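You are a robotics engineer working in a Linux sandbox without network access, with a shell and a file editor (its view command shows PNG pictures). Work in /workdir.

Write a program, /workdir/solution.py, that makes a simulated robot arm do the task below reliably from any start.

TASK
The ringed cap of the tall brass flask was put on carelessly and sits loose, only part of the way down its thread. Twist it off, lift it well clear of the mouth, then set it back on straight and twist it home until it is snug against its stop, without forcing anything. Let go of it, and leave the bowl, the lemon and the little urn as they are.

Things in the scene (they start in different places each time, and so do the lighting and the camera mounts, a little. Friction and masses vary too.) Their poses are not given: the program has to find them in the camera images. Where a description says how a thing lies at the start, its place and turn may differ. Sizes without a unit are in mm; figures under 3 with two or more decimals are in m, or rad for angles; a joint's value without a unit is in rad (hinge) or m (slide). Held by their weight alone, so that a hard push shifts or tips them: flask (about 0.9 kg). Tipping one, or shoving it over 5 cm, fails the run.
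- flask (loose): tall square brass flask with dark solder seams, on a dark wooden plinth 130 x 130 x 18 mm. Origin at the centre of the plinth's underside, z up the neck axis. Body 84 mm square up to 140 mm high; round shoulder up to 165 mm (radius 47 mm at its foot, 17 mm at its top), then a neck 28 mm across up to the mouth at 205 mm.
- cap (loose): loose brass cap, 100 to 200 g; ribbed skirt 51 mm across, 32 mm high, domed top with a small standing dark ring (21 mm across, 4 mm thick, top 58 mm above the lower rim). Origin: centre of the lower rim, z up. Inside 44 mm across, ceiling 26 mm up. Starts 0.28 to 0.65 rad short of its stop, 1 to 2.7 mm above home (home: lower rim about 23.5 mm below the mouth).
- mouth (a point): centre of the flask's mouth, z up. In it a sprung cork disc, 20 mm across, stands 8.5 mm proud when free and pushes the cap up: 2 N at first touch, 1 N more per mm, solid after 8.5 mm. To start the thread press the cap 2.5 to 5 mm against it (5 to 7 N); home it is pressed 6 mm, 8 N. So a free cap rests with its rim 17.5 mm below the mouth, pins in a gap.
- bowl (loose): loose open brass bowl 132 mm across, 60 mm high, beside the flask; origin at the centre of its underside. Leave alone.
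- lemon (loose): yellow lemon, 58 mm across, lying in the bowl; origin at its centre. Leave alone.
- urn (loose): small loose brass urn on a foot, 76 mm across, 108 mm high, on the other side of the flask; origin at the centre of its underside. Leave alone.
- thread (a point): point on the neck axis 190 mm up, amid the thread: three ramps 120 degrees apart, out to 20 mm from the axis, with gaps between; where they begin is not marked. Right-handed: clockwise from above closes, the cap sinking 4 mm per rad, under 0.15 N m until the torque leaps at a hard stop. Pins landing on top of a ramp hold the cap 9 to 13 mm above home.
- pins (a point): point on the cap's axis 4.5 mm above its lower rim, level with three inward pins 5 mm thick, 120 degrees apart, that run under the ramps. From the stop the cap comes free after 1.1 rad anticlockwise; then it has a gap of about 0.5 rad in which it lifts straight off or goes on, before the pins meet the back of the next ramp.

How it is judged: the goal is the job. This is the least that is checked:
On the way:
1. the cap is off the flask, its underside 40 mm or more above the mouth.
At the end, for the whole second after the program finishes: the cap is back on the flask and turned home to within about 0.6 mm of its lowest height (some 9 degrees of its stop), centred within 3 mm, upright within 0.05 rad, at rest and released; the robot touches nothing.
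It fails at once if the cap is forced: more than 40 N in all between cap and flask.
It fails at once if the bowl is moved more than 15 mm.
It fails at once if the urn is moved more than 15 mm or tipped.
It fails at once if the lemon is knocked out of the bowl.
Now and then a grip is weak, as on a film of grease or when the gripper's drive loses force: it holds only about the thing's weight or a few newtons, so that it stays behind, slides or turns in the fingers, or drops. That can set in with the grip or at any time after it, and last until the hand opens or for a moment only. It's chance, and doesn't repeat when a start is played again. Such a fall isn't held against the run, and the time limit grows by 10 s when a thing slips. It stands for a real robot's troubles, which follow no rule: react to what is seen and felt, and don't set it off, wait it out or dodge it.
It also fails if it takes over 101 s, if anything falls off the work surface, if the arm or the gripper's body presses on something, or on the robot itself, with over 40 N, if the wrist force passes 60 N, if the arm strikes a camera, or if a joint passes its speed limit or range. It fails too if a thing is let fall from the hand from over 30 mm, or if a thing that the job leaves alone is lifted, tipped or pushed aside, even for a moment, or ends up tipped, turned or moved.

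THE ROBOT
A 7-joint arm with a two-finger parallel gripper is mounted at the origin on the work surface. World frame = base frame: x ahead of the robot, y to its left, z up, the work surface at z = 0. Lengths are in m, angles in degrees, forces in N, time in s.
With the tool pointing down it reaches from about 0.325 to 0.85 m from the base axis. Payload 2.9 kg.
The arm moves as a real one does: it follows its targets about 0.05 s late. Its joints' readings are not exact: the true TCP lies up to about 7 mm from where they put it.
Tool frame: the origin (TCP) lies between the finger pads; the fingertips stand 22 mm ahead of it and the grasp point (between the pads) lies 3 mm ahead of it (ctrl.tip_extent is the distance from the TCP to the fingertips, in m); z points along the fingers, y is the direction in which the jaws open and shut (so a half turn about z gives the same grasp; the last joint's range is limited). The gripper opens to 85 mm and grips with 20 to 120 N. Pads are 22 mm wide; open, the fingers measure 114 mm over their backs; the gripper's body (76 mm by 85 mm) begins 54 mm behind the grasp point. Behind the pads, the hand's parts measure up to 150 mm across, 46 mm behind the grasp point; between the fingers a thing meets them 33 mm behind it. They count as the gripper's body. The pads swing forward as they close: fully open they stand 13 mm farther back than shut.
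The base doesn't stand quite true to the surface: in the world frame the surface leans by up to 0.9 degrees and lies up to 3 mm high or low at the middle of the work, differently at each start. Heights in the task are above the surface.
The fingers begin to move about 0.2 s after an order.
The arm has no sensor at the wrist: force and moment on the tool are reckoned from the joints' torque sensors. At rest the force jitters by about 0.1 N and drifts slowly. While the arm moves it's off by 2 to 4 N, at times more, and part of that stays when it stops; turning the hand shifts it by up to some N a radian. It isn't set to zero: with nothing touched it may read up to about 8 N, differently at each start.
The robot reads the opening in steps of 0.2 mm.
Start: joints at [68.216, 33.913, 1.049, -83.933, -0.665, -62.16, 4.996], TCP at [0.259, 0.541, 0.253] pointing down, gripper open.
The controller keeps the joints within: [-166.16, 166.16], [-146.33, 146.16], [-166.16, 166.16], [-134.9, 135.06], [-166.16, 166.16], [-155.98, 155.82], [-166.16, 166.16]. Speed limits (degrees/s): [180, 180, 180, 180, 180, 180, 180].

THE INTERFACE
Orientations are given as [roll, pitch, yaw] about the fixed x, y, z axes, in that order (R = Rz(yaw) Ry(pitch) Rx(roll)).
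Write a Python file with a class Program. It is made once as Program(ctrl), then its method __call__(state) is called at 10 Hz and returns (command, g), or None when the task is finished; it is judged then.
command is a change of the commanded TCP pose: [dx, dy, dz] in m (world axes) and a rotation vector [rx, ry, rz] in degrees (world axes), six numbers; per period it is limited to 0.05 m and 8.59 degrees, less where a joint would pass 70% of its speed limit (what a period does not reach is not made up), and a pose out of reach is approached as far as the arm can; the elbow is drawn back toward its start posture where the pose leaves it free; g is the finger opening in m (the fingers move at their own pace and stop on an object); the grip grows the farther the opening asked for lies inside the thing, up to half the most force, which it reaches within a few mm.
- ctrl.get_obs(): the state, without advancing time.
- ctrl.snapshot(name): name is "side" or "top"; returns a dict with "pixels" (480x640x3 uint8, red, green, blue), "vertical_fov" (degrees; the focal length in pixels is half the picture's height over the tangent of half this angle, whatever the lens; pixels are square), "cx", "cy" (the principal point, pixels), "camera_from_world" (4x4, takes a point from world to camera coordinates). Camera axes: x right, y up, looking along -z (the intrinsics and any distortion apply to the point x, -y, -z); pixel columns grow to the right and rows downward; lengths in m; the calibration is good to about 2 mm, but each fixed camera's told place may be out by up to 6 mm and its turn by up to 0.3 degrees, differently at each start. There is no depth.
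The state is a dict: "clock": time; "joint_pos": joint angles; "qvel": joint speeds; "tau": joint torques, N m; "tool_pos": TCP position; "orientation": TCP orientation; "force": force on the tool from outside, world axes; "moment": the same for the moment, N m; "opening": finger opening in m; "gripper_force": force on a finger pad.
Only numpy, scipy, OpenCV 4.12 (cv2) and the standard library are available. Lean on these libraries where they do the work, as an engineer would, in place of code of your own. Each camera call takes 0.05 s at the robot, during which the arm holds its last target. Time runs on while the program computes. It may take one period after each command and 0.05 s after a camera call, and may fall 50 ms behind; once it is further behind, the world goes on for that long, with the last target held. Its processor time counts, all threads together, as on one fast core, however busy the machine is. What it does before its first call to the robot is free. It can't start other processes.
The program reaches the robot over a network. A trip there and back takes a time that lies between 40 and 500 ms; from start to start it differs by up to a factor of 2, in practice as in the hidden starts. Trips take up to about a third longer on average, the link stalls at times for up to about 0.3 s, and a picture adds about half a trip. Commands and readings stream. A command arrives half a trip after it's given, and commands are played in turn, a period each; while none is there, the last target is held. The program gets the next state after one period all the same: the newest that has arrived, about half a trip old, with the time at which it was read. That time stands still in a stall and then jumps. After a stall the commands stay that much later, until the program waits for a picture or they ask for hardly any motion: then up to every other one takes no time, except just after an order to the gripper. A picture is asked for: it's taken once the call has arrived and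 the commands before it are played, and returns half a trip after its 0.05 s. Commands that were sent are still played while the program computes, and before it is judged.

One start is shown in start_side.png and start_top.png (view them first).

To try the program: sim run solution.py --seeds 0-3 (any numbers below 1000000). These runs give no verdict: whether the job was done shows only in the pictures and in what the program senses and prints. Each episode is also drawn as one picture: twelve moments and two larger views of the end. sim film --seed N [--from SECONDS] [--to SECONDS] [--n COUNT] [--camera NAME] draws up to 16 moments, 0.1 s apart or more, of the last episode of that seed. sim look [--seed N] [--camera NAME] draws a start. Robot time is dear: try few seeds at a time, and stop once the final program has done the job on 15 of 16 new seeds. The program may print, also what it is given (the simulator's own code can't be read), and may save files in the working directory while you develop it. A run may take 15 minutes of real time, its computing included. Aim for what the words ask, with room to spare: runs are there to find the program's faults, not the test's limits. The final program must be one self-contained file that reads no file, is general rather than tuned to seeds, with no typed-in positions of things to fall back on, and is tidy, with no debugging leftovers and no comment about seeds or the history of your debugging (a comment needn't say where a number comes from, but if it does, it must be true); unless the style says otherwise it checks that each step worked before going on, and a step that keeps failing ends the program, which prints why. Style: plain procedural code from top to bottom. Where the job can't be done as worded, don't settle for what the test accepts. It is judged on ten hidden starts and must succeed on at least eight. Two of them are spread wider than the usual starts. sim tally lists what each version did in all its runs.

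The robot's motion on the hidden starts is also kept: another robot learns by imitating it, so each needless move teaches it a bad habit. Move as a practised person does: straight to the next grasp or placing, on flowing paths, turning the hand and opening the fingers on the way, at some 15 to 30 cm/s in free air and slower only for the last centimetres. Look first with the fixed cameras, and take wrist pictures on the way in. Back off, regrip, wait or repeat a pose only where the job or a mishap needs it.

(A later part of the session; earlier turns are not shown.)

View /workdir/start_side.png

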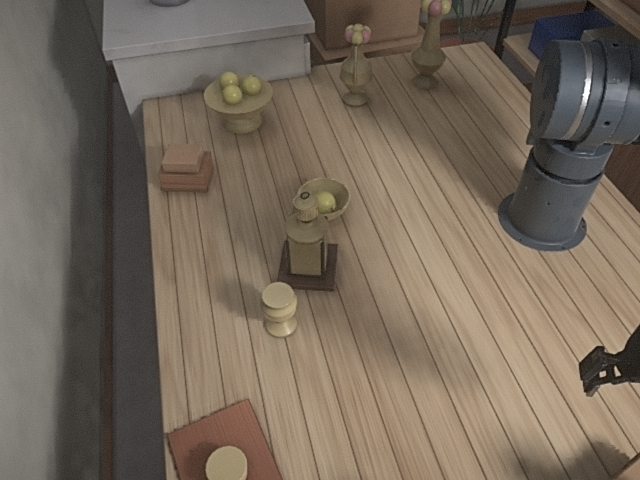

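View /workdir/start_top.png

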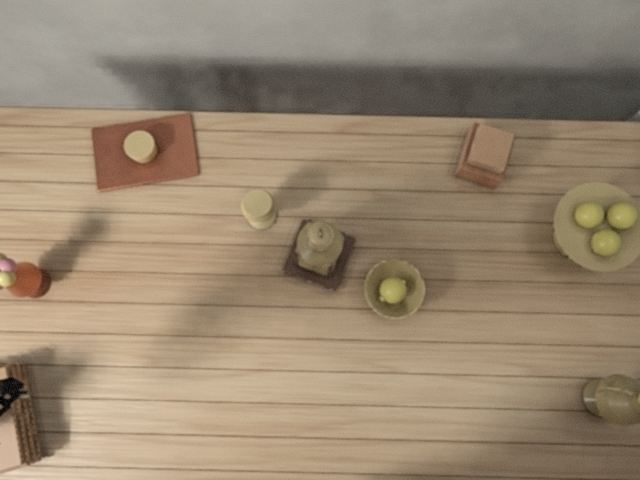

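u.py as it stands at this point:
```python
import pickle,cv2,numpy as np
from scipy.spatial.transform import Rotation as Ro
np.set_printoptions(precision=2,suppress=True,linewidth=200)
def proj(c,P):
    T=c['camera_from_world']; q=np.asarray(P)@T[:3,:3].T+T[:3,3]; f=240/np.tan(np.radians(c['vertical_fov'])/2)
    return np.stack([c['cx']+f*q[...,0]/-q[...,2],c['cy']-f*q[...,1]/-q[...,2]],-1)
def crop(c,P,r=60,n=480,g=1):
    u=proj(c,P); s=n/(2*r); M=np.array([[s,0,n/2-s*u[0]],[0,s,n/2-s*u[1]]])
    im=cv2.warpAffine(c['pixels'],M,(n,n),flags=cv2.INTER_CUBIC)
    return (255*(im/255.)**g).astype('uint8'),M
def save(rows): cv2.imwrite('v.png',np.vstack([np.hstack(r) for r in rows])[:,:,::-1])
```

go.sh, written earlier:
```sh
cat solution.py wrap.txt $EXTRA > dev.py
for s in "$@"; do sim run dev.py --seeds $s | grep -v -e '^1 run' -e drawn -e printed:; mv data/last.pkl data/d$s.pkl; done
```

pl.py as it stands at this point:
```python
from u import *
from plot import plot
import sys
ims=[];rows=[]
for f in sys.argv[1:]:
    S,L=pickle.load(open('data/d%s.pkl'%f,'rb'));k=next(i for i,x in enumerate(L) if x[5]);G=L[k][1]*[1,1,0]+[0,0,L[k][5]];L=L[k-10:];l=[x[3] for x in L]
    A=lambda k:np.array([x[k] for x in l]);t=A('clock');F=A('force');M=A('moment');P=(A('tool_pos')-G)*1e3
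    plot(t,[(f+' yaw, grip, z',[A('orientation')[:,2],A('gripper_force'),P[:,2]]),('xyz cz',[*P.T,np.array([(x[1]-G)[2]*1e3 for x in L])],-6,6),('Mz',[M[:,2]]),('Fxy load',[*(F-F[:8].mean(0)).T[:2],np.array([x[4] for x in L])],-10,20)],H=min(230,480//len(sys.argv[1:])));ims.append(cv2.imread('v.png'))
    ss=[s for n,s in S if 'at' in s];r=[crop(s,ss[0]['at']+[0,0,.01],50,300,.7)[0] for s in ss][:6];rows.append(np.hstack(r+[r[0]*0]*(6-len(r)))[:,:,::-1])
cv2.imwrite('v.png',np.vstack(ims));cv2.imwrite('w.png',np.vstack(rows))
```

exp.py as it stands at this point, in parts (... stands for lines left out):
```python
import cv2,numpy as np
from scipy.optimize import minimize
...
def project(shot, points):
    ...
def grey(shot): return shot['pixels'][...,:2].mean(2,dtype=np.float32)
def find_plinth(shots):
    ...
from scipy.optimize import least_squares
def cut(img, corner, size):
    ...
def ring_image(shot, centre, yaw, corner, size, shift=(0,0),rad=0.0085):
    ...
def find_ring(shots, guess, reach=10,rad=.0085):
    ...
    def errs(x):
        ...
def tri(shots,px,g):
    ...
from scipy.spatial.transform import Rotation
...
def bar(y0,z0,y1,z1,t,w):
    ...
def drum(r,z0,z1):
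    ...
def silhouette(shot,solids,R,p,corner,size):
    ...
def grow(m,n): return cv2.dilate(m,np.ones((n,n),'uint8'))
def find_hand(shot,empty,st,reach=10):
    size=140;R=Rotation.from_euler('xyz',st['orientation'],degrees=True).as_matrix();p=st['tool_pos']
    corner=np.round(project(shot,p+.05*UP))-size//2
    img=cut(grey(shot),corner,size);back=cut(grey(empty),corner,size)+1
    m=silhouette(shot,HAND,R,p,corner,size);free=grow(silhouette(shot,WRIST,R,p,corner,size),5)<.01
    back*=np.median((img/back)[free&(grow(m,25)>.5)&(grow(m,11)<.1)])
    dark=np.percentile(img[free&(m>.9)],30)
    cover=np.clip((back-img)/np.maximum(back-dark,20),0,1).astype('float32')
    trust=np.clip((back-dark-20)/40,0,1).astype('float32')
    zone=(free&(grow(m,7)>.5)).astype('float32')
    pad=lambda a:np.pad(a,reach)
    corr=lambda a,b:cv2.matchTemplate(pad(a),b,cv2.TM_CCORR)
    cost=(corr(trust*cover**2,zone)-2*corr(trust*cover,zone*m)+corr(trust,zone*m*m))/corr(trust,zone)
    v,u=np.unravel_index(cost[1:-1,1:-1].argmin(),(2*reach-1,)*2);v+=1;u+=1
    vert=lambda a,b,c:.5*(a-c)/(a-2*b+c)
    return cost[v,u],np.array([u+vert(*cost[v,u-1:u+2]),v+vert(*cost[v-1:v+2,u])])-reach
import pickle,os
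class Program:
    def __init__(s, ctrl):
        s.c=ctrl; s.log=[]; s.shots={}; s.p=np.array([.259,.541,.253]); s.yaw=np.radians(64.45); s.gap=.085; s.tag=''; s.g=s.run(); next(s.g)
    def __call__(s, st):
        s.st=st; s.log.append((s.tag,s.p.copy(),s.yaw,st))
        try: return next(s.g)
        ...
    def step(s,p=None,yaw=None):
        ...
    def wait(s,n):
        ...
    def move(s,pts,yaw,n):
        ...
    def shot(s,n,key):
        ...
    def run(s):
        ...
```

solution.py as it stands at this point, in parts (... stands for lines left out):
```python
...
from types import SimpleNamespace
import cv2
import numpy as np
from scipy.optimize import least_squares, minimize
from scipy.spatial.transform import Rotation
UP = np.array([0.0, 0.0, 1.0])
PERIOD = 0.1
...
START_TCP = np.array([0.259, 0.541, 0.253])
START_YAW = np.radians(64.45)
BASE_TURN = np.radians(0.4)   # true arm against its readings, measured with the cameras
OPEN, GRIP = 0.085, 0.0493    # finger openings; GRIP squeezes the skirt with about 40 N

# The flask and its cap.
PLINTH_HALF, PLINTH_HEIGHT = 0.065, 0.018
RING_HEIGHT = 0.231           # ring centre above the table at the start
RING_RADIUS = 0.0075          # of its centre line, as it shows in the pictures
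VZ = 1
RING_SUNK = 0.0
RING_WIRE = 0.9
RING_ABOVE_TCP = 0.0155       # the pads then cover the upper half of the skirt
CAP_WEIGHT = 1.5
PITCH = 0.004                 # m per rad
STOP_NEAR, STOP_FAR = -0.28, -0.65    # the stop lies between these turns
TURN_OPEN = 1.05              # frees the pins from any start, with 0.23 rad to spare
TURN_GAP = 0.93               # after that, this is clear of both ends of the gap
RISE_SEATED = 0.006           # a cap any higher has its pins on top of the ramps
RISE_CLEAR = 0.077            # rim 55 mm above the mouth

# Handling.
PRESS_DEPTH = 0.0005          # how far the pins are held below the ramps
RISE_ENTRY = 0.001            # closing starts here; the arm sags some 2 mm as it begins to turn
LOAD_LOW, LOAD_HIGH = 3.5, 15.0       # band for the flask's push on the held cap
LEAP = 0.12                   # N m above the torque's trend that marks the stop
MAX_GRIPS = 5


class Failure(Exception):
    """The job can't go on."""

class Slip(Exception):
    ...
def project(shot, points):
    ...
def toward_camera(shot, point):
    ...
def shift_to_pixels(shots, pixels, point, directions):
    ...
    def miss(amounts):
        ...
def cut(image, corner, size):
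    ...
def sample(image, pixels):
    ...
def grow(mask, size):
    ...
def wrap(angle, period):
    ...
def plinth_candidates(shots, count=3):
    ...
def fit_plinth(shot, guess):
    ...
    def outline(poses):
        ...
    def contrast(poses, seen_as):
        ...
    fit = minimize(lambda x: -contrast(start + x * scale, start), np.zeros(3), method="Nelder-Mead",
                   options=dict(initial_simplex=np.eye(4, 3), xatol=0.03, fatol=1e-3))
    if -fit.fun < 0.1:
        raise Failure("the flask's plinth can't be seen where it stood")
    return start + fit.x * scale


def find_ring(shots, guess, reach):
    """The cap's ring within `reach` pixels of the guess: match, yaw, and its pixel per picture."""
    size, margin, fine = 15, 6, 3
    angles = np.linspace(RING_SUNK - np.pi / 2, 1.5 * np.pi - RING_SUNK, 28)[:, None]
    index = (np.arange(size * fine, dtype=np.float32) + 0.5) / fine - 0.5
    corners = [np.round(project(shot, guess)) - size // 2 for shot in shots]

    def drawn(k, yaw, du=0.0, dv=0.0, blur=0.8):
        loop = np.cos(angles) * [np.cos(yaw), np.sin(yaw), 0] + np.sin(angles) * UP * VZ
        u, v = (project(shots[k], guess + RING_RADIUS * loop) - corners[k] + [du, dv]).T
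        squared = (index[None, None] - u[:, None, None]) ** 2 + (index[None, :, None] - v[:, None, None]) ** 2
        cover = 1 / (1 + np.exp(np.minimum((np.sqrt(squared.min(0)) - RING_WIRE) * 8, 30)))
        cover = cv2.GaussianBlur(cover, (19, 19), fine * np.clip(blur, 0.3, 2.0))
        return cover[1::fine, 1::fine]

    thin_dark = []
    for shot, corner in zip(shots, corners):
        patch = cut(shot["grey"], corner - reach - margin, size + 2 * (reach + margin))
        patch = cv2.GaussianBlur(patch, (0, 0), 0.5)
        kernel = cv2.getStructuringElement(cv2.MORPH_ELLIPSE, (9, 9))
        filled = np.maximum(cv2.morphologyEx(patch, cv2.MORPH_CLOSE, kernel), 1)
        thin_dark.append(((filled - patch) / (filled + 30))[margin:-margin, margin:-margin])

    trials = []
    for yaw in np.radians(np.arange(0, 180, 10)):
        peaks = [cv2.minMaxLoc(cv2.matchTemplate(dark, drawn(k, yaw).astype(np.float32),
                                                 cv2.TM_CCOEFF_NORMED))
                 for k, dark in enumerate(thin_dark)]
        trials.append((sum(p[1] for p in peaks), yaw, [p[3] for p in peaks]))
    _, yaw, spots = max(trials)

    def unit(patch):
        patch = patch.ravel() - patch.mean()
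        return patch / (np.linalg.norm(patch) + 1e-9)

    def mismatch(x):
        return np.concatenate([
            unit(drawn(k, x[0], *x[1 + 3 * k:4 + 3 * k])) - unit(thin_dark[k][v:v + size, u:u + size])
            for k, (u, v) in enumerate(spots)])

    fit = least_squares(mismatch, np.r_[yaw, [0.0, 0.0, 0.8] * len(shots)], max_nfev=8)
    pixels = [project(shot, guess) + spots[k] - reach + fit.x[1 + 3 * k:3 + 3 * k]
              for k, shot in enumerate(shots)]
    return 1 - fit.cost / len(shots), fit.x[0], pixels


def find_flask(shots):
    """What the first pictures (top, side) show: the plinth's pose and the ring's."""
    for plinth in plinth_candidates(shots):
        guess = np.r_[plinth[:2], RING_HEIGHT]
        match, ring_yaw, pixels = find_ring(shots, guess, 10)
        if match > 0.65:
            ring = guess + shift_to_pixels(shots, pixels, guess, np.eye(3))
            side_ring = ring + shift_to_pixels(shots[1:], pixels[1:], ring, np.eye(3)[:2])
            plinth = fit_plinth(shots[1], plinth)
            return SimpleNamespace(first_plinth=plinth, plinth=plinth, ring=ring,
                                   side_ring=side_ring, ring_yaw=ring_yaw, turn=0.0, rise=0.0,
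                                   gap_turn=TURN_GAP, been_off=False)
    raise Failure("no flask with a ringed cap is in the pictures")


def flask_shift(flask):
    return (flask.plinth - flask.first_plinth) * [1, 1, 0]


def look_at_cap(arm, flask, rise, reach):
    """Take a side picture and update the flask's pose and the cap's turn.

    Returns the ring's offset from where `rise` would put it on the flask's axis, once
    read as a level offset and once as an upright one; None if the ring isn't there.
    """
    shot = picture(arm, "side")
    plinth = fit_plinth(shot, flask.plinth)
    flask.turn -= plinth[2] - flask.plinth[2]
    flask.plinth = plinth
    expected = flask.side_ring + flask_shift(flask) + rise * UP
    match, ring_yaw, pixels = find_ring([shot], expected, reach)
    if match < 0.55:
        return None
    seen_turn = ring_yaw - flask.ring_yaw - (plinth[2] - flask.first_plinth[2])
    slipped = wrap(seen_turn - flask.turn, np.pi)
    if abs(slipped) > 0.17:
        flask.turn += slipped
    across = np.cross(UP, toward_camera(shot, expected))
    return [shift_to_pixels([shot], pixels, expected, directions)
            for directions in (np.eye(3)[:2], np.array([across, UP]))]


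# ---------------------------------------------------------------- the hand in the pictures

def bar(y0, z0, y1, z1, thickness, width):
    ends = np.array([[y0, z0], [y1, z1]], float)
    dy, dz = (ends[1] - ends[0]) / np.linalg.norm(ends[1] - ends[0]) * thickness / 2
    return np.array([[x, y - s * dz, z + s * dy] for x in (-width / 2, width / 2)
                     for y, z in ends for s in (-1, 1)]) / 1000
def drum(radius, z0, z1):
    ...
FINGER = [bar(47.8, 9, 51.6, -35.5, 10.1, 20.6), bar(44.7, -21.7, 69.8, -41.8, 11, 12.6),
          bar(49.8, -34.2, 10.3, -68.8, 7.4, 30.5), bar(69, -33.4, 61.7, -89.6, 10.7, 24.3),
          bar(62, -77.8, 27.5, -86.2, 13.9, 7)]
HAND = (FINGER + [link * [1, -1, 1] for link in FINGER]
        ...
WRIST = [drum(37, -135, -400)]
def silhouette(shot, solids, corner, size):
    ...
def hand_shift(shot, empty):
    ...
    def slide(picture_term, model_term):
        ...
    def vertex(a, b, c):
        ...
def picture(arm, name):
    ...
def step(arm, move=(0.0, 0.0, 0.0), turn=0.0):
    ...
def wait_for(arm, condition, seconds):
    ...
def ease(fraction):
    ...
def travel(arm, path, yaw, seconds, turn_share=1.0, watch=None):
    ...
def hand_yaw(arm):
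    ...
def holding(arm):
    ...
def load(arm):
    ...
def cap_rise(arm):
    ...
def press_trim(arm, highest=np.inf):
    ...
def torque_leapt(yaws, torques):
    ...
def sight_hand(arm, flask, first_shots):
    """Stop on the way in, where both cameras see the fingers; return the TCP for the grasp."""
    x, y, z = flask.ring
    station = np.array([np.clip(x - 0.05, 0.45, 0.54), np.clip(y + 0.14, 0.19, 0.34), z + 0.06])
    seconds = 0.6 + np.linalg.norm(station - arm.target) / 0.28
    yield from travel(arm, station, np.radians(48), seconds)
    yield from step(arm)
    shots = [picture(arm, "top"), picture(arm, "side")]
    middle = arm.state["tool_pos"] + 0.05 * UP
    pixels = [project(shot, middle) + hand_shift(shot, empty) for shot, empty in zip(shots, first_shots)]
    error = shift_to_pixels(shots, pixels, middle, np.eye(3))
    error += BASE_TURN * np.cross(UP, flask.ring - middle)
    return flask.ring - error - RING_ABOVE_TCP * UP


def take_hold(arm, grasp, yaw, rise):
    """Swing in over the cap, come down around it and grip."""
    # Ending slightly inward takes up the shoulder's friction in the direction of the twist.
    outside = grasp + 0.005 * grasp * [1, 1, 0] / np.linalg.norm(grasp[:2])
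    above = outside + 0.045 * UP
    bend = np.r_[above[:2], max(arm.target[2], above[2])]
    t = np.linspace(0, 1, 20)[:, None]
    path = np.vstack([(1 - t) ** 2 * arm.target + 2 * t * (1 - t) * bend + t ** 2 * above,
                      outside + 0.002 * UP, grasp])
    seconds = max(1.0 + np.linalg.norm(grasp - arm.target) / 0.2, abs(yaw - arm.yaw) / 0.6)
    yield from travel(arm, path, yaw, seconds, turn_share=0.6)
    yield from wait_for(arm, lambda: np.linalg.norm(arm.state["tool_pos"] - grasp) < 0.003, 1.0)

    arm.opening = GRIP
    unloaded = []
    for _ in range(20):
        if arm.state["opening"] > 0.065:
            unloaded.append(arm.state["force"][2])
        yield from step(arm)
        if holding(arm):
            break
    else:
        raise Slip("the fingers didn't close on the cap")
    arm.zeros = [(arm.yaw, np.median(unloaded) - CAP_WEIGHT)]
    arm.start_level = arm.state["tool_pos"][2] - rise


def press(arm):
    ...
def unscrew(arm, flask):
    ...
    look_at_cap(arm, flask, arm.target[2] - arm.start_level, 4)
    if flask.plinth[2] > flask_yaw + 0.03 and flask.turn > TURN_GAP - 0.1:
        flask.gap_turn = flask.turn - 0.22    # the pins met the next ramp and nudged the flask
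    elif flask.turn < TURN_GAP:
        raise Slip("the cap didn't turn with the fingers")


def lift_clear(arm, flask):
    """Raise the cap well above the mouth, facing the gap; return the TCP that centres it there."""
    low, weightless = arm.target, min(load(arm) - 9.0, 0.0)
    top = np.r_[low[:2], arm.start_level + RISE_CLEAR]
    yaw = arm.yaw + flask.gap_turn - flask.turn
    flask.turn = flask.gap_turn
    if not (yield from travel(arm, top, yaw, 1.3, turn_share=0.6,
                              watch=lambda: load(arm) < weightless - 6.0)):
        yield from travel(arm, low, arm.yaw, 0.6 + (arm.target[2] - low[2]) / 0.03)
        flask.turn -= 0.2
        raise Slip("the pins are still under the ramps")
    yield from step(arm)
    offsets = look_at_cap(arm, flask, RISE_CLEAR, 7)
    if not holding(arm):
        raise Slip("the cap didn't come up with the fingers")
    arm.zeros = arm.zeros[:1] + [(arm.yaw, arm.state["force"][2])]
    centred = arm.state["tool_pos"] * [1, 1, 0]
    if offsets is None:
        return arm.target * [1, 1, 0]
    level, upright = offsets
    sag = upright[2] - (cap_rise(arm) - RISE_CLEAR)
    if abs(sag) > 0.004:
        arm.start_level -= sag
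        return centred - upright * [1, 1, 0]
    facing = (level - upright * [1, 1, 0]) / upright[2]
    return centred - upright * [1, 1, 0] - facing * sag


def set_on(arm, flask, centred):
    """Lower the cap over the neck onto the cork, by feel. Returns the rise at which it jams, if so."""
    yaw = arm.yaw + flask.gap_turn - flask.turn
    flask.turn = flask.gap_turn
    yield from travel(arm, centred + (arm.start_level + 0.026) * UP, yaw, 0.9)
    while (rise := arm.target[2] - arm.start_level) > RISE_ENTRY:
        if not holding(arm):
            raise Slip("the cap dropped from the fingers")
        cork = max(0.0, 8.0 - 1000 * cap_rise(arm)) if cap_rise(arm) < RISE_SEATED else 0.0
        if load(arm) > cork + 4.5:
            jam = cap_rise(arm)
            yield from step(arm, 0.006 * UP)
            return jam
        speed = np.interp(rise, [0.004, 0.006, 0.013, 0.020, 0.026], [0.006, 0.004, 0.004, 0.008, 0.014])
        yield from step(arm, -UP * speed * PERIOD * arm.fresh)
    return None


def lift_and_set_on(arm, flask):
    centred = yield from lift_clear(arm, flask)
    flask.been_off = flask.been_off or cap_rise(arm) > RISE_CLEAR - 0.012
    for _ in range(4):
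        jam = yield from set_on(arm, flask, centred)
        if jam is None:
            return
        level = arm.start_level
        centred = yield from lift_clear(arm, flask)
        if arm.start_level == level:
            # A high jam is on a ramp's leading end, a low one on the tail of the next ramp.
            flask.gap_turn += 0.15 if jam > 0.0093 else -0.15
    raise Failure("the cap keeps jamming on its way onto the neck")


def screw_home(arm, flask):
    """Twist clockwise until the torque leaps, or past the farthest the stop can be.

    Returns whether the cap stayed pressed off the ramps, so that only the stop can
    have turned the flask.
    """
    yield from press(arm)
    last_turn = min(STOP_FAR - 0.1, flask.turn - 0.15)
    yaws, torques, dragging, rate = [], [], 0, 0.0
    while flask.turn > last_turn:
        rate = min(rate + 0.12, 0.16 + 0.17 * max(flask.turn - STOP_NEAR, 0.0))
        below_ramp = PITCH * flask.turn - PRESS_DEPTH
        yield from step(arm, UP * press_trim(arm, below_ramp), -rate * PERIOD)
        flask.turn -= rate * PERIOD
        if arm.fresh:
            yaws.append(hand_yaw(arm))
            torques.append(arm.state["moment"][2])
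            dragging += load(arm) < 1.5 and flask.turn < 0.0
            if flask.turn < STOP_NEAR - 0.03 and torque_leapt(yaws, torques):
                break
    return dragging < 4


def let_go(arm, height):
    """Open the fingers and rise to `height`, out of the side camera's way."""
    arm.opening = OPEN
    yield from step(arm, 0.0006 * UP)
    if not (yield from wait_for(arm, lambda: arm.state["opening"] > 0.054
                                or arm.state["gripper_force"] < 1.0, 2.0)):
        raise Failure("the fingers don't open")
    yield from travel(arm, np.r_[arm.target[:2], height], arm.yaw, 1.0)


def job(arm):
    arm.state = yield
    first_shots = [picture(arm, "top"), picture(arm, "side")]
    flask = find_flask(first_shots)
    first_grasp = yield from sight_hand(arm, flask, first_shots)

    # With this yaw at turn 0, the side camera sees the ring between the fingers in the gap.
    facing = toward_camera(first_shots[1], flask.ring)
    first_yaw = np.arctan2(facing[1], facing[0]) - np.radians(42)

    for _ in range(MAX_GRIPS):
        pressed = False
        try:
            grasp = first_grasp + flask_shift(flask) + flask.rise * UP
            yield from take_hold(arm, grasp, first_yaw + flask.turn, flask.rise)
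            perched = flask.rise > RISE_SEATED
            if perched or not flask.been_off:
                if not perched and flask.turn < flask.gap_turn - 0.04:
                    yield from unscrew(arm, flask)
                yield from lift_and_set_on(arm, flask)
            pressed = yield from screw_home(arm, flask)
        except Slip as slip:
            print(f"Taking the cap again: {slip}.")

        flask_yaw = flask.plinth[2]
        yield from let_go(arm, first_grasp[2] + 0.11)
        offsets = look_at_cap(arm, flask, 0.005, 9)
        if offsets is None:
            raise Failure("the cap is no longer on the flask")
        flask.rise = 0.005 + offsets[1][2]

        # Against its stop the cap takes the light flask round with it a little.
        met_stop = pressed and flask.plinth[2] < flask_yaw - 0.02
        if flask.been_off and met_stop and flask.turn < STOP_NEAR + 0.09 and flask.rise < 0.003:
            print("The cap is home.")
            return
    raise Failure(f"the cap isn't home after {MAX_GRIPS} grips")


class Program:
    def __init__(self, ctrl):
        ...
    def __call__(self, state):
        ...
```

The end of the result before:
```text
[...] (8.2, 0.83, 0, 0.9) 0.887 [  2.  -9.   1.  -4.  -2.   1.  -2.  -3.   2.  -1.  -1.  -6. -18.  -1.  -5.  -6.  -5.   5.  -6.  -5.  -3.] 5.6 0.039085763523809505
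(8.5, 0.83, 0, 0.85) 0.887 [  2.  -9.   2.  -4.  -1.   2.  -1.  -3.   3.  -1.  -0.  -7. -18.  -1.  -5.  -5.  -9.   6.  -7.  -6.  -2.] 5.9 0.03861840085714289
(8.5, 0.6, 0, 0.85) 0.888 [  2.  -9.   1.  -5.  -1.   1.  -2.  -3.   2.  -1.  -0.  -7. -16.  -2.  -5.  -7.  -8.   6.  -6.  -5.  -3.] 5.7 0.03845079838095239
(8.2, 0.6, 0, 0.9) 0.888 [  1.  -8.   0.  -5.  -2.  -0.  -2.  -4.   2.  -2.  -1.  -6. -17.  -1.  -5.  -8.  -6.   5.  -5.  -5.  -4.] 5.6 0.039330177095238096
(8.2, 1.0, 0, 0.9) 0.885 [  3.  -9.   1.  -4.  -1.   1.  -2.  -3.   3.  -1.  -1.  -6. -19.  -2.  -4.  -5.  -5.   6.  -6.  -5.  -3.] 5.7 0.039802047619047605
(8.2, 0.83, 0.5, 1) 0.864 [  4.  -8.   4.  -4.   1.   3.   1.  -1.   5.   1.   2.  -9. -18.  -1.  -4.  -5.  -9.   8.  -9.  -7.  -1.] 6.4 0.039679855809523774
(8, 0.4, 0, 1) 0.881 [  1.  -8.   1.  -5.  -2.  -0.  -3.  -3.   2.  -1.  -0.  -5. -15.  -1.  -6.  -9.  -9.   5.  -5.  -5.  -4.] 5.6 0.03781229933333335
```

```bash
cd /workdir; python3 - <<'E'
s=open('solution.py').read()
def rep(a,b):
    global s
    assert a in s,a
    s=s.replace(a,b)
def between(a,b,new):
    global s
    i=s.index(a);j=s.index(b,i);s=s[:i]+new+s[j:]
between("RING_RADIUS =","RING_ABOVE_TCP","RING_RADII = 0.0082, 0.0074   # of its centre line, level and upright, as pictured\n")
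between("def find_ring(","    thin_dark = []",'''def find_ring(shots, guess, reach):
    """The cap's ring within `reach` pixels of the guess.

    Returns how well it matches, its yaw, its pixel in each picture, and a function
    that tells how much worse another yaw would match.
    """
    size, margin, fine = 15, 6, 3
    angles = np.linspace(0, 2 * np.pi, 28, endpoint=False)[:, None]
    index = (np.arange(size * fine) + 0.5) / fine - 0.5
    corners = [np.round(project(shot, guess)) - size // 2 for shot in shots]

    def drawn(k, yaw, du=0.0, dv=0.0, blur=0.8):
        loop = (RING_RADII[0] * np.cos(angles) * [np.cos(yaw), np.sin(yaw), 0]
                + RING_RADII[1] * np.sin(angles) * UP)
        u, v = (project(shots[k], guess + loop) - corners[k] + [du, dv]).T[:, :, None, None]
        distance = np.sqrt(((index - u) ** 2 + (index[:, None] - v) ** 2).min(0))
        wire = 0.5 - 0.5 * np.tanh(4 * (distance - 0.7))
        return cv2.GaussianBlur(wire, (19, 19), fine * np.clip(blur, 0.3, 2.0))[1::fine, 1::fine]

''')
rep("    _, yaw, spots = max(trials)\n","""    best, yaw, spots = max(trials)

    def worse_by(other_yaw):
        return best - max(score for score, y, _ in trials if abs(wrap(y - other_yaw, np.pi)) < 0.14)
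""")
rep("fit.x[0], pixels\n","fit.x[0], pixels, worse_by\n")
rep("match, ring_yaw, pixels = find_ring(shots","match, ring_yaw, pixels, _ = find_ring(shots")
between("def look_at_cap(","# ---------------------------------------------------------------- the hand",'''def look_at_flask(arm, flask):
    """Take a side picture and update the flask's pose; the cap's turn is relative to it."""
    shot = picture(arm, "side")
    plinth = fit_plinth(shot, flask.plinth)
    flask.turn -= plinth[2] - flask.plinth[2]
    flask.plinth = plinth
    return shot


def look_at_cap(arm, flask, rise, reach):
    """Take a side picture and update the flask's pose and the cap's turn.

    Returns the ring's offset, across the view and upward, from where `rise` would put
    it on the flask's axis; None if the ring isn't there.
    """
    shot = look_at_flask(arm, flask)
    expected = flask.side_ring + flask_shift(flask) + rise * UP
    match, ring_yaw, pixels, worse_by = find_ring([shot], expected, reach)
    if match < 0.55:
        return None
    expected_yaw = flask.ring_yaw + flask.plinth[2] - flask.first_plinth[2] + flask.turn
    slipped = wrap(ring_yaw - expected_yaw, np.pi)
    if abs(slipped) > 0.19 and worse_by(expected_yaw) > 0.04:
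        flask.turn += slipped
    return shift_to_pixels([shot], pixels, expected, np.array([flask.across, UP]))


''')
rep("gap_turn=TURN_GAP, been_off=False)","gap_turn=TURN_GAP, been_off=False,\n                                   across=np.cross(UP, toward_camera(shots[1], ring)))")
between("def lift_clear(","def let_go(",'''def lift_clear(arm, flask):
    """Raise the cap well above the mouth, facing the gap; return the TCP that centres it there."""
    low, free_load = arm.target, min(load(arm) - 7.0, 0.0)
    top = np.r_[low[:2], arm.start_level + RISE_CLEAR]
    yaw = arm.yaw + flask.gap_turn - flask.turn
    flask.turn = flask.gap_turn
    if not (yield from travel(arm, top, yaw, 1.3, turn_share=0.6,
                              watch=lambda: load(arm) < free_load - 6.0)):
        yield from travel(arm, low, arm.yaw, 0.6 + (arm.target[2] - low[2]) / 0.03)
        flask.turn -= 0.2
        raise Slip("the pins are still under the ramps")
    yield from step(arm)
    offset = look_at_cap(arm, flask, RISE_CLEAR, 7)
    if not holding(arm):
        raise Slip("the cap didn't come up with the fingers")
    arm.zeros = arm.zeros[:1] + [(arm.yaw, arm.state["force"][2])]

    # Toward the camera, follow the flask's own shift; across its view, the ring shows the way.
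    centred = arm.over_axis + flask_shift(flask)
    if offset is not None:
        miss = (arm.state["tool_pos"] - offset - centred) @ flask.across
        centred += np.clip(miss, -0.004, 0.004) * flask.across
        sag = cap_rise(arm) - RISE_CLEAR - offset[2]
        if abs(sag) > 0.004:
            arm.start_level += sag
    flask.been_off = flask.been_off or cap_rise(arm) > RISE_CLEAR - 0.012
    return centred


def set_on(arm, flask, centred):
    """Lower the cap over the neck onto the cork, by feel. Returns the rise at which it jams, if so."""
    yaw = arm.yaw + flask.gap_turn - flask.turn
    flask.turn = flask.gap_turn
    yield from travel(arm, centred + (arm.start_level + 0.026) * UP, yaw, 0.9)
    while (rise := arm.target[2] - arm.start_level) > RISE_ENTRY:
        if not holding(arm):
            raise Slip("the cap dropped from the fingers")
        cork = np.interp(cap_rise(arm), [RISE_ENTRY, 0.004, RISE_SEATED], [5.0, 2.0, 0.0])
        if load(arm) > cork + LOAD_JAM:
            jam = cap_rise(arm)
            yield from step(arm, 0.006 * UP)
            return jam
        speed = np.interp(rise, [0.004, 0.006, 0.013, 0.020, 0.026], [0.007, 0.005, 0.005, 0.010, 0.016])
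        yield from step(arm, -UP * speed * PERIOD * arm.fresh)
    return None


def lift_and_set_on(arm, flask):
    centred = yield from lift_clear(arm, flask)
    for _ in range(4):
        jam = yield from set_on(arm, flask, centred)
        if jam is None:
            return
        print("The cap jammed on the neck; lifting it again.")
        level = arm.start_level
        centred = yield from lift_clear(arm, flask)
        if arm.start_level == level:
            # A high jam is on a ramp's leading end, a low one on the tail of the next ramp.
            flask.gap_turn += 0.15 if jam > 0.0093 else -0.15
    raise Failure("the cap keeps jamming on its way onto the neck")


def screw_home(arm, flask):
    """Twist clockwise until the torque leaps and the flask is seen to have come round with it.

    With the pins pressed off the ramps, only the stop can turn the flask.
    """
    yield from press(arm)
    flask_yaw = flask.plinth[2]
    next_look = min(STOP_NEAR - 0.04, flask.turn - 0.08)
    last_turn = min(STOP_FAR - 0.1, flask.turn - 0.15)
    yaws, torques, unpressed, rate = [], [], 0, 0.0
    while flask.turn > last_turn:
        rate = min(rate + 0.12, 0.16 + 0.17 * max(flask.turn - STOP_NEAR, 0.0))
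        below_ramp = PITCH * flask.turn - PRESS_DEPTH
        yield from step(arm, UP * press_trim(arm, below_ramp), -rate * PERIOD)
        flask.turn -= rate * PERIOD
        if arm.fresh:
            yaws.append(hand_yaw(arm))
            torques.append(arm.state["moment"][2])
            unpressed += load(arm) < 1.0
        if flask.turn <= last_turn or (flask.turn < next_look and torque_leapt(yaws, torques)):
            look_at_flask(arm, flask)
            if flask.plinth[2] < flask_yaw - 0.035:
                if unpressed > 5:
                    raise Slip("the cap didn't stay pressed down while it turned")
                return
            next_look = flask.turn - 0.06
    raise Slip("the cap didn't reach its stop")


''')
rep("LEAP = 0.12 ","LOAD_JAM = 7.0                # more than this on the way down, and the cap has caught\nLEAP = 0.10 ")
rep('''    arm.start_level = arm.state["tool_pos"][2] - rise
''','''    arm.start_level = arm.state["tool_pos"][2] - flask.rise
    arm.over_axis = arm.state["tool_pos"] * [1, 1, 0] - flask_shift(flask)
''')
rep("def take_hold(arm, grasp, yaw, rise):","def take_hold(arm, flask, grasp, yaw):")
between("    # With this yaw at turn 0","class Program",'''    # With this yaw at turn 0, the side camera sees the ring between the fingers in the gap.
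    first_yaw = np.arctan2(-flask.across[0], flask.across[1]) - np.radians(42)

    for _ in range(MAX_GRIPS):
        met_stop = False
        try:
            grasp = first_grasp + flask_shift(flask) + flask.rise * UP
            yield from take_hold(arm, flask, grasp, first_yaw + flask.turn)
            perched = flask.rise > RISE_SEATED
            if perched or not flask.been_off:
                if not perched and flask.turn < flask.gap_turn - 0.04:
                    yield from unscrew(arm, flask)
                yield from lift_and_set_on(arm, flask)
            yield from screw_home(arm, flask)
            met_stop = True
        except Slip as slip:
            print(f"Taking the cap again: {slip}.")

        yield from let_go(arm, first_grasp[2] + 0.11)
        offset = look_at_cap(arm, flask, 0.005, 9)
        if offset is None:
            raise Failure("the cap is no longer on the flask")
        flask.rise = 0.005 + offset[2]
        if met_stop and flask.been_off and flask.turn < STOP_NEAR + 0.1 and flask.rise < 0.003:
            print("The cap is home.")
            return
    raise Failure(f"the cap isn't home after {MAX_GRIPS} grips")


''')
open('solution.py','w').write(s)
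w=open('wrap.txt').read()
w=w.replace("_S[-1][1]['ring']=r;","_S[-1][1]['ring']=r[:3];").replace("((r[0][:2]*1e3).round(1),round(float(r[1][2]*1e3),1))","(r*1e3).round(1)")
w=w.replace("_so=set_on","""_lf=look_at_flask
def look_at_flask(arm,flask):
    import sys
    r=_lf(arm,flask)
    if sys._getframe(1).f_code.co_name=='screw_home': print('t%.1f stop? flask'%arm.state['clock'],((flask.plinth-flask.first_plinth)*[1e3,1e3,57.3]).round(1),round(flask.turn,2))
    return r
_so=set_on""").replace("    import sys\n","").replace("sys._getframe","_sys._getframe").replace("import pickle,os","import pickle,os,sys as _sys")
open('wrap.txt','w').write(w)
E
bash go.sh 6 10 11; python3 pl.py 6 10 11
```

View /workdir/v.png

```text
seed 6: ran (36.13 s, 0.47 s of it while the program computed)
  peaks (forces smoothed over 0.04 s; joint_speed as a share of its limit): {'wrist_N': 33.45, 'joint_speed': 0.45}
    t10.3 flask [ 1.3 -2.6  0.2] turn 1.05->1.05 seen 0.70 match 0.86 [ 0.7 -0.3 -0.7]
    t12.2 flask [ 1.6 -4.   0. ] turn 0.93->-0.03 seen -0.03 match 0.76 [ 3.2 -1.2 -3.3]
      centring [-2.3 -1.8]
    Taking the cap again: the fingers slide down the cap.
    t23.2 flask [ 0.  -5.3 -0.5] turn -0.10->0.89 seen 0.89 match 0.87 [-2.   0.8 -1.1]
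    t32.8 stop? flask [ 4.4 -6.9 -4.2] -0.4
    t34.6 flask [ 5.2 -5.4 -5.6] turn -0.40->-0.38 seen -0.27 match 0.85 [ 0.3 -0.1 -6.5]
    The cap is home.
seed 10: ran (28.78 s, 0.34 s of it while the program computed)
  peaks (forces smoothed over 0.04 s; joint_speed as a share of its limit): {'wrist_N': 9.21, 'joint_speed': 0.17}
    t10.8 flask [ 1.7 -2.6  1.4] turn 1.05->1.02 seen 0.94 match 0.89 [-1.1  0.1  0.3]
    t12.6 flask [ 1.7 -3.1  3.1] turn 0.93->0.90 seen 0.93 match 0.90 [-2.3  0.3 -0.5]
      centring [ 2.1 -2.9]
    t25.4 stop? flask [ 5.  -4.2 -2.6] -0.66
    t27.3 flask [ 5.  -3.6 -3.6] turn -0.66->-0.64 seen -0.56 match 0.96 [-0.   0.  -7.3]
    The cap is home.
seed 11: ran (25.13 s, 0.34 s of it while the program computed)
  peaks (forces smoothed over 0.04 s; joint_speed as a share of its limit): {'wrist_N': 9.26, 'joint_speed': 0.17}
    t9.4 flask [0. 0. 0.] turn 1.05->1.05 seen 0.97 match 0.93 [ 0.8 -0.2  2.2]
    t11.2 flask [ 0.4 -0.5  0.2] turn 0.93->0.93 seen 0.84 match 0.92 [-0.5  0.1  2.3]
      centring [ 0.6 -0.4]
    t22.0 stop? flask [ 0.4 -0.2 -2.8] -0.37
    t23.7 flask [ 0.   0.7 -4.1] turn -0.37->-0.35 seen -0.38 match 0.84 [-0.2  0.1 -6.1]
    The cap is home.
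```

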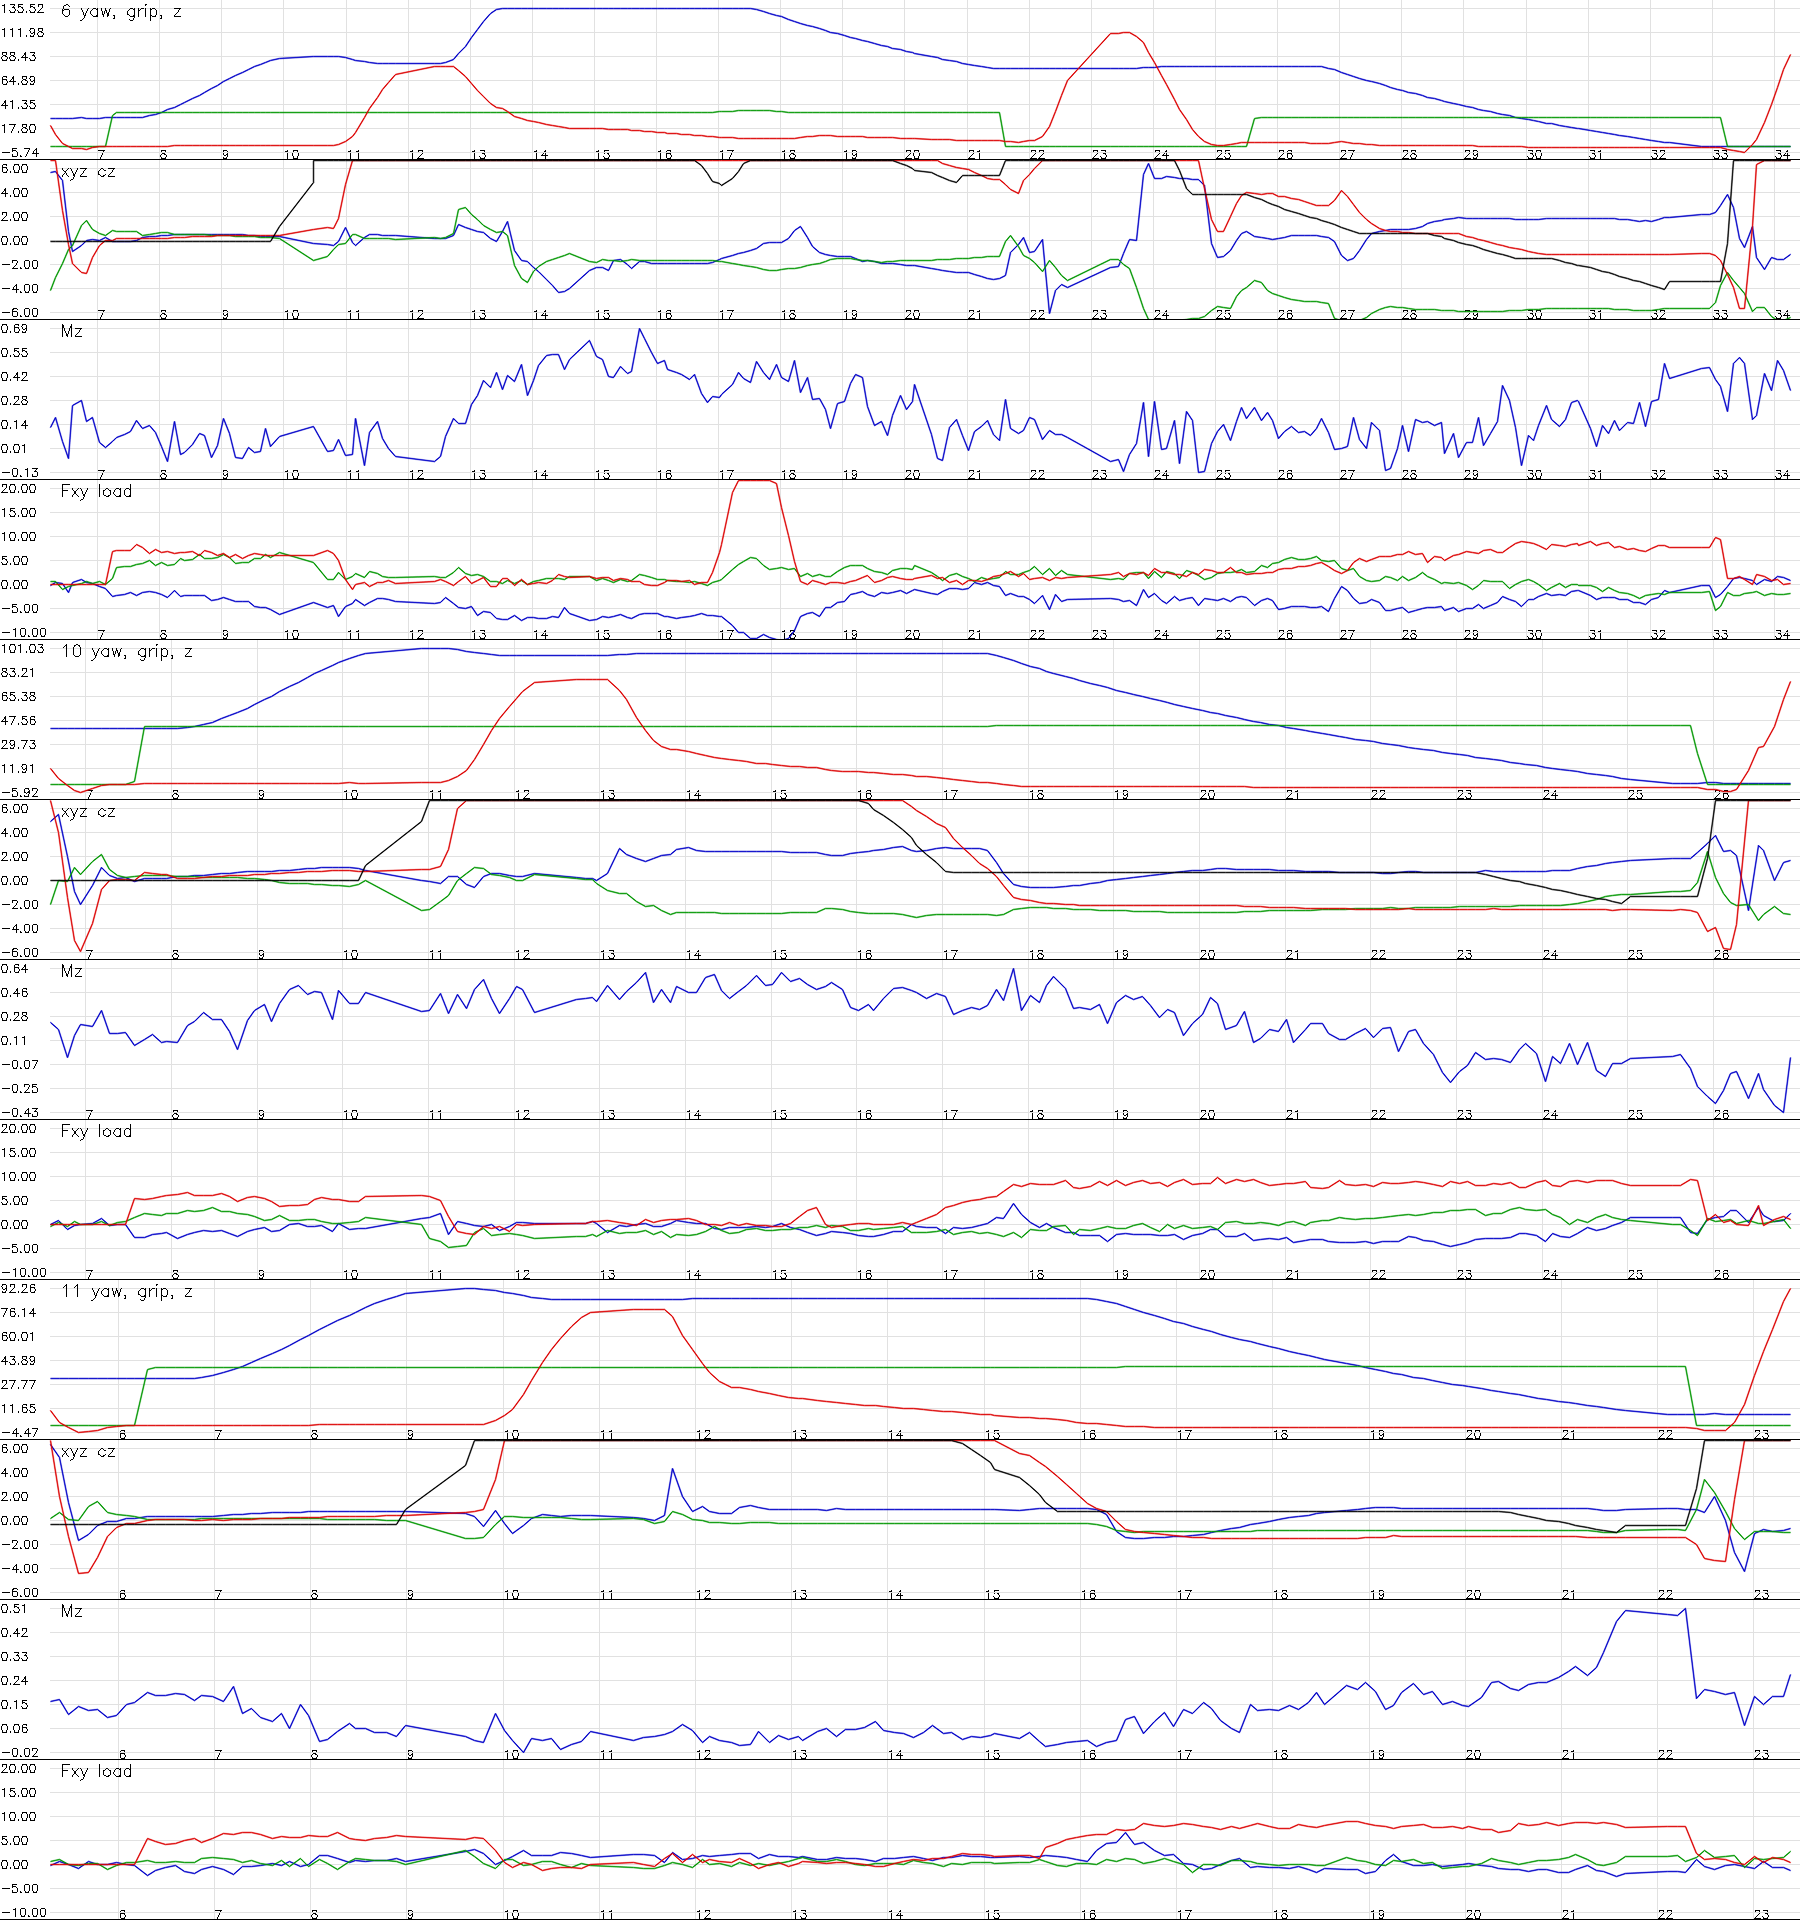

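```bash
cd /workdir; cat > tv5.py <<'E'
from u import *
import glob,sys,types
src=open('solution.py').read()
def prep(c):
    c=dict(c);c['grey']=c['pixels'][...,:2].mean(2,dtype=np.float32);c['log']=cv2.GaussianBlur(np.log(c['grey']+8),(0,0),.8);return c
import solution as S
H=[]
for f in sorted(glob.glob('data/d*')):
    Sh,L=pickle.load(open(f,'rb'));fl=S.find_flask([prep(Sh[0][1]),prep(Sh[1][1])]);y0=[x for x in L if x[5]][0];pl=fl.plinth
    for n,s in Sh:
        if 'at' in s:
            c=prep(s);pl=S.fit_plinth(c,pl);st=s['state']
            if st['opening']>.06:continue
            g=fl.side_ring+(pl-fl.first_plinth)*[1,1,0]+[0,0,st['tool_pos'][2]-y0[5]]
            H.append((f,c,g,fl.ring_yaw+np.radians(st['orientation'][2])-y0[2]))
base="((filled - patch) / (filled + 30))"
for name,new in [('base',base),('thr.08',"np.maximum((filled - patch) / (filled + 30) - 0.08, 0)"),('sq',"(((filled - patch) / (filled + 30)) ** 2)"),('1.5',"(np.maximum((filled - patch) / (filled + 30), 0) ** 1.5)")]:
    M=types.ModuleType('M');exec(src.replace(base,new),M.__dict__);o=[]
    for f,c,g,y in H:
        m,yy,px,w=M.find_ring([c],g,7);o.append([m,S.wrap(yy-y,np.pi)*57.3,w(y),*(px[0]-proj(c,g))])
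    print(name);print(np.array(o).T)
ims=[]
for f,c,g,y in H:
    im,_=crop(c,g,14,180,.7);p=cv2.GaussianBlur(S.cut(c['grey'],np.round(proj(c,g))-14,29),(0,0),.5);fi=cv2.morphologyEx(p,cv2.MORPH_CLOSE,cv2.getStructuringElement(2,(9,9)))
    ims.append(np.vstack([im,cv2.resize(np.dstack([np.clip((fi-p)/(fi+30)*500,0,255).astype('uint8')]*3),(180,180),interpolation=0)]))
save([ims[:10]])
E
python3 tv5.py
```

View /workdir/v.png

```text
base
[[  0.89   0.9    0.93   0.92   0.92   0.95   0.86   0.76   0.9    0.91]
 [ -4.96   1.87  -4.11  -4.81  -0.64   0.04 -19.77 -54.23  -2.67  -1.41]
 [  0.     0.     0.     0.     0.     0.     0.03   0.04   0.     0.  ]
 [  0.53   1.14  -0.43   0.28  -0.14   0.77  -0.39  -1.8   -0.45   0.18]
 [  0.16   0.47  -0.46  -0.55  -0.3    0.96   0.49   1.4   -0.44  -0.25]]
thr.08
[[  0.95   0.97   0.97   0.95   0.95   0.96   0.91   0.74   0.92   0.95]
 [ -3.09   3.18  -2.39  -4.06   2.12   2.06 -15.47 -51.05  -4.24  -3.03]
 [  0.     0.     0.     0.     0.     0.     0.03   0.02   0.     0.  ]
 [  0.54   1.14  -0.43   0.3   -0.1    0.75  -0.34  -1.74  -0.49   0.18]
 [  0.15   0.49  -0.44  -0.54  -0.3    1.     0.43   1.34  -0.51  -0.25]]
sq
[[  0.95   0.97   0.96   0.94   0.95   0.94   0.93   0.73   0.9    0.95]
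 [ -0.95   5.68  -1.67  -3.83   4.12   4.27 -12.11  -6.31  -4.87  -4.49]
 [  0.     0.     0.     0.     0.     0.     0.02   0.     0.     0.  ]
 [  0.53   1.16  -0.43   0.29  -0.08   0.81  -0.31   0.36  -0.48   0.18]
 [  0.06   0.48  -0.43  -0.54  -0.3    1.     0.41   0.57  -0.51  -0.26]]
1.5
[[  0.94   0.96   0.96   0.94   0.95   0.95   0.91   0.69   0.91   0.94]
 [ -2.49   4.13  -2.47  -4.15   2.31   2.47 -14.21 -15.2   -4.26  -3.45]
 [  0.     0.     0.     0.     0.     0.     0.03   0.01   0.     0.  ]
 [  0.53   1.15  -0.43   0.29  -0.1    0.77  -0.33   0.07  -0.48   0.18]
 [  0.15   0.48  -0.44  -0.54  -0.3    0.98   0.41   0.78  -0.51  -0.26]]
```

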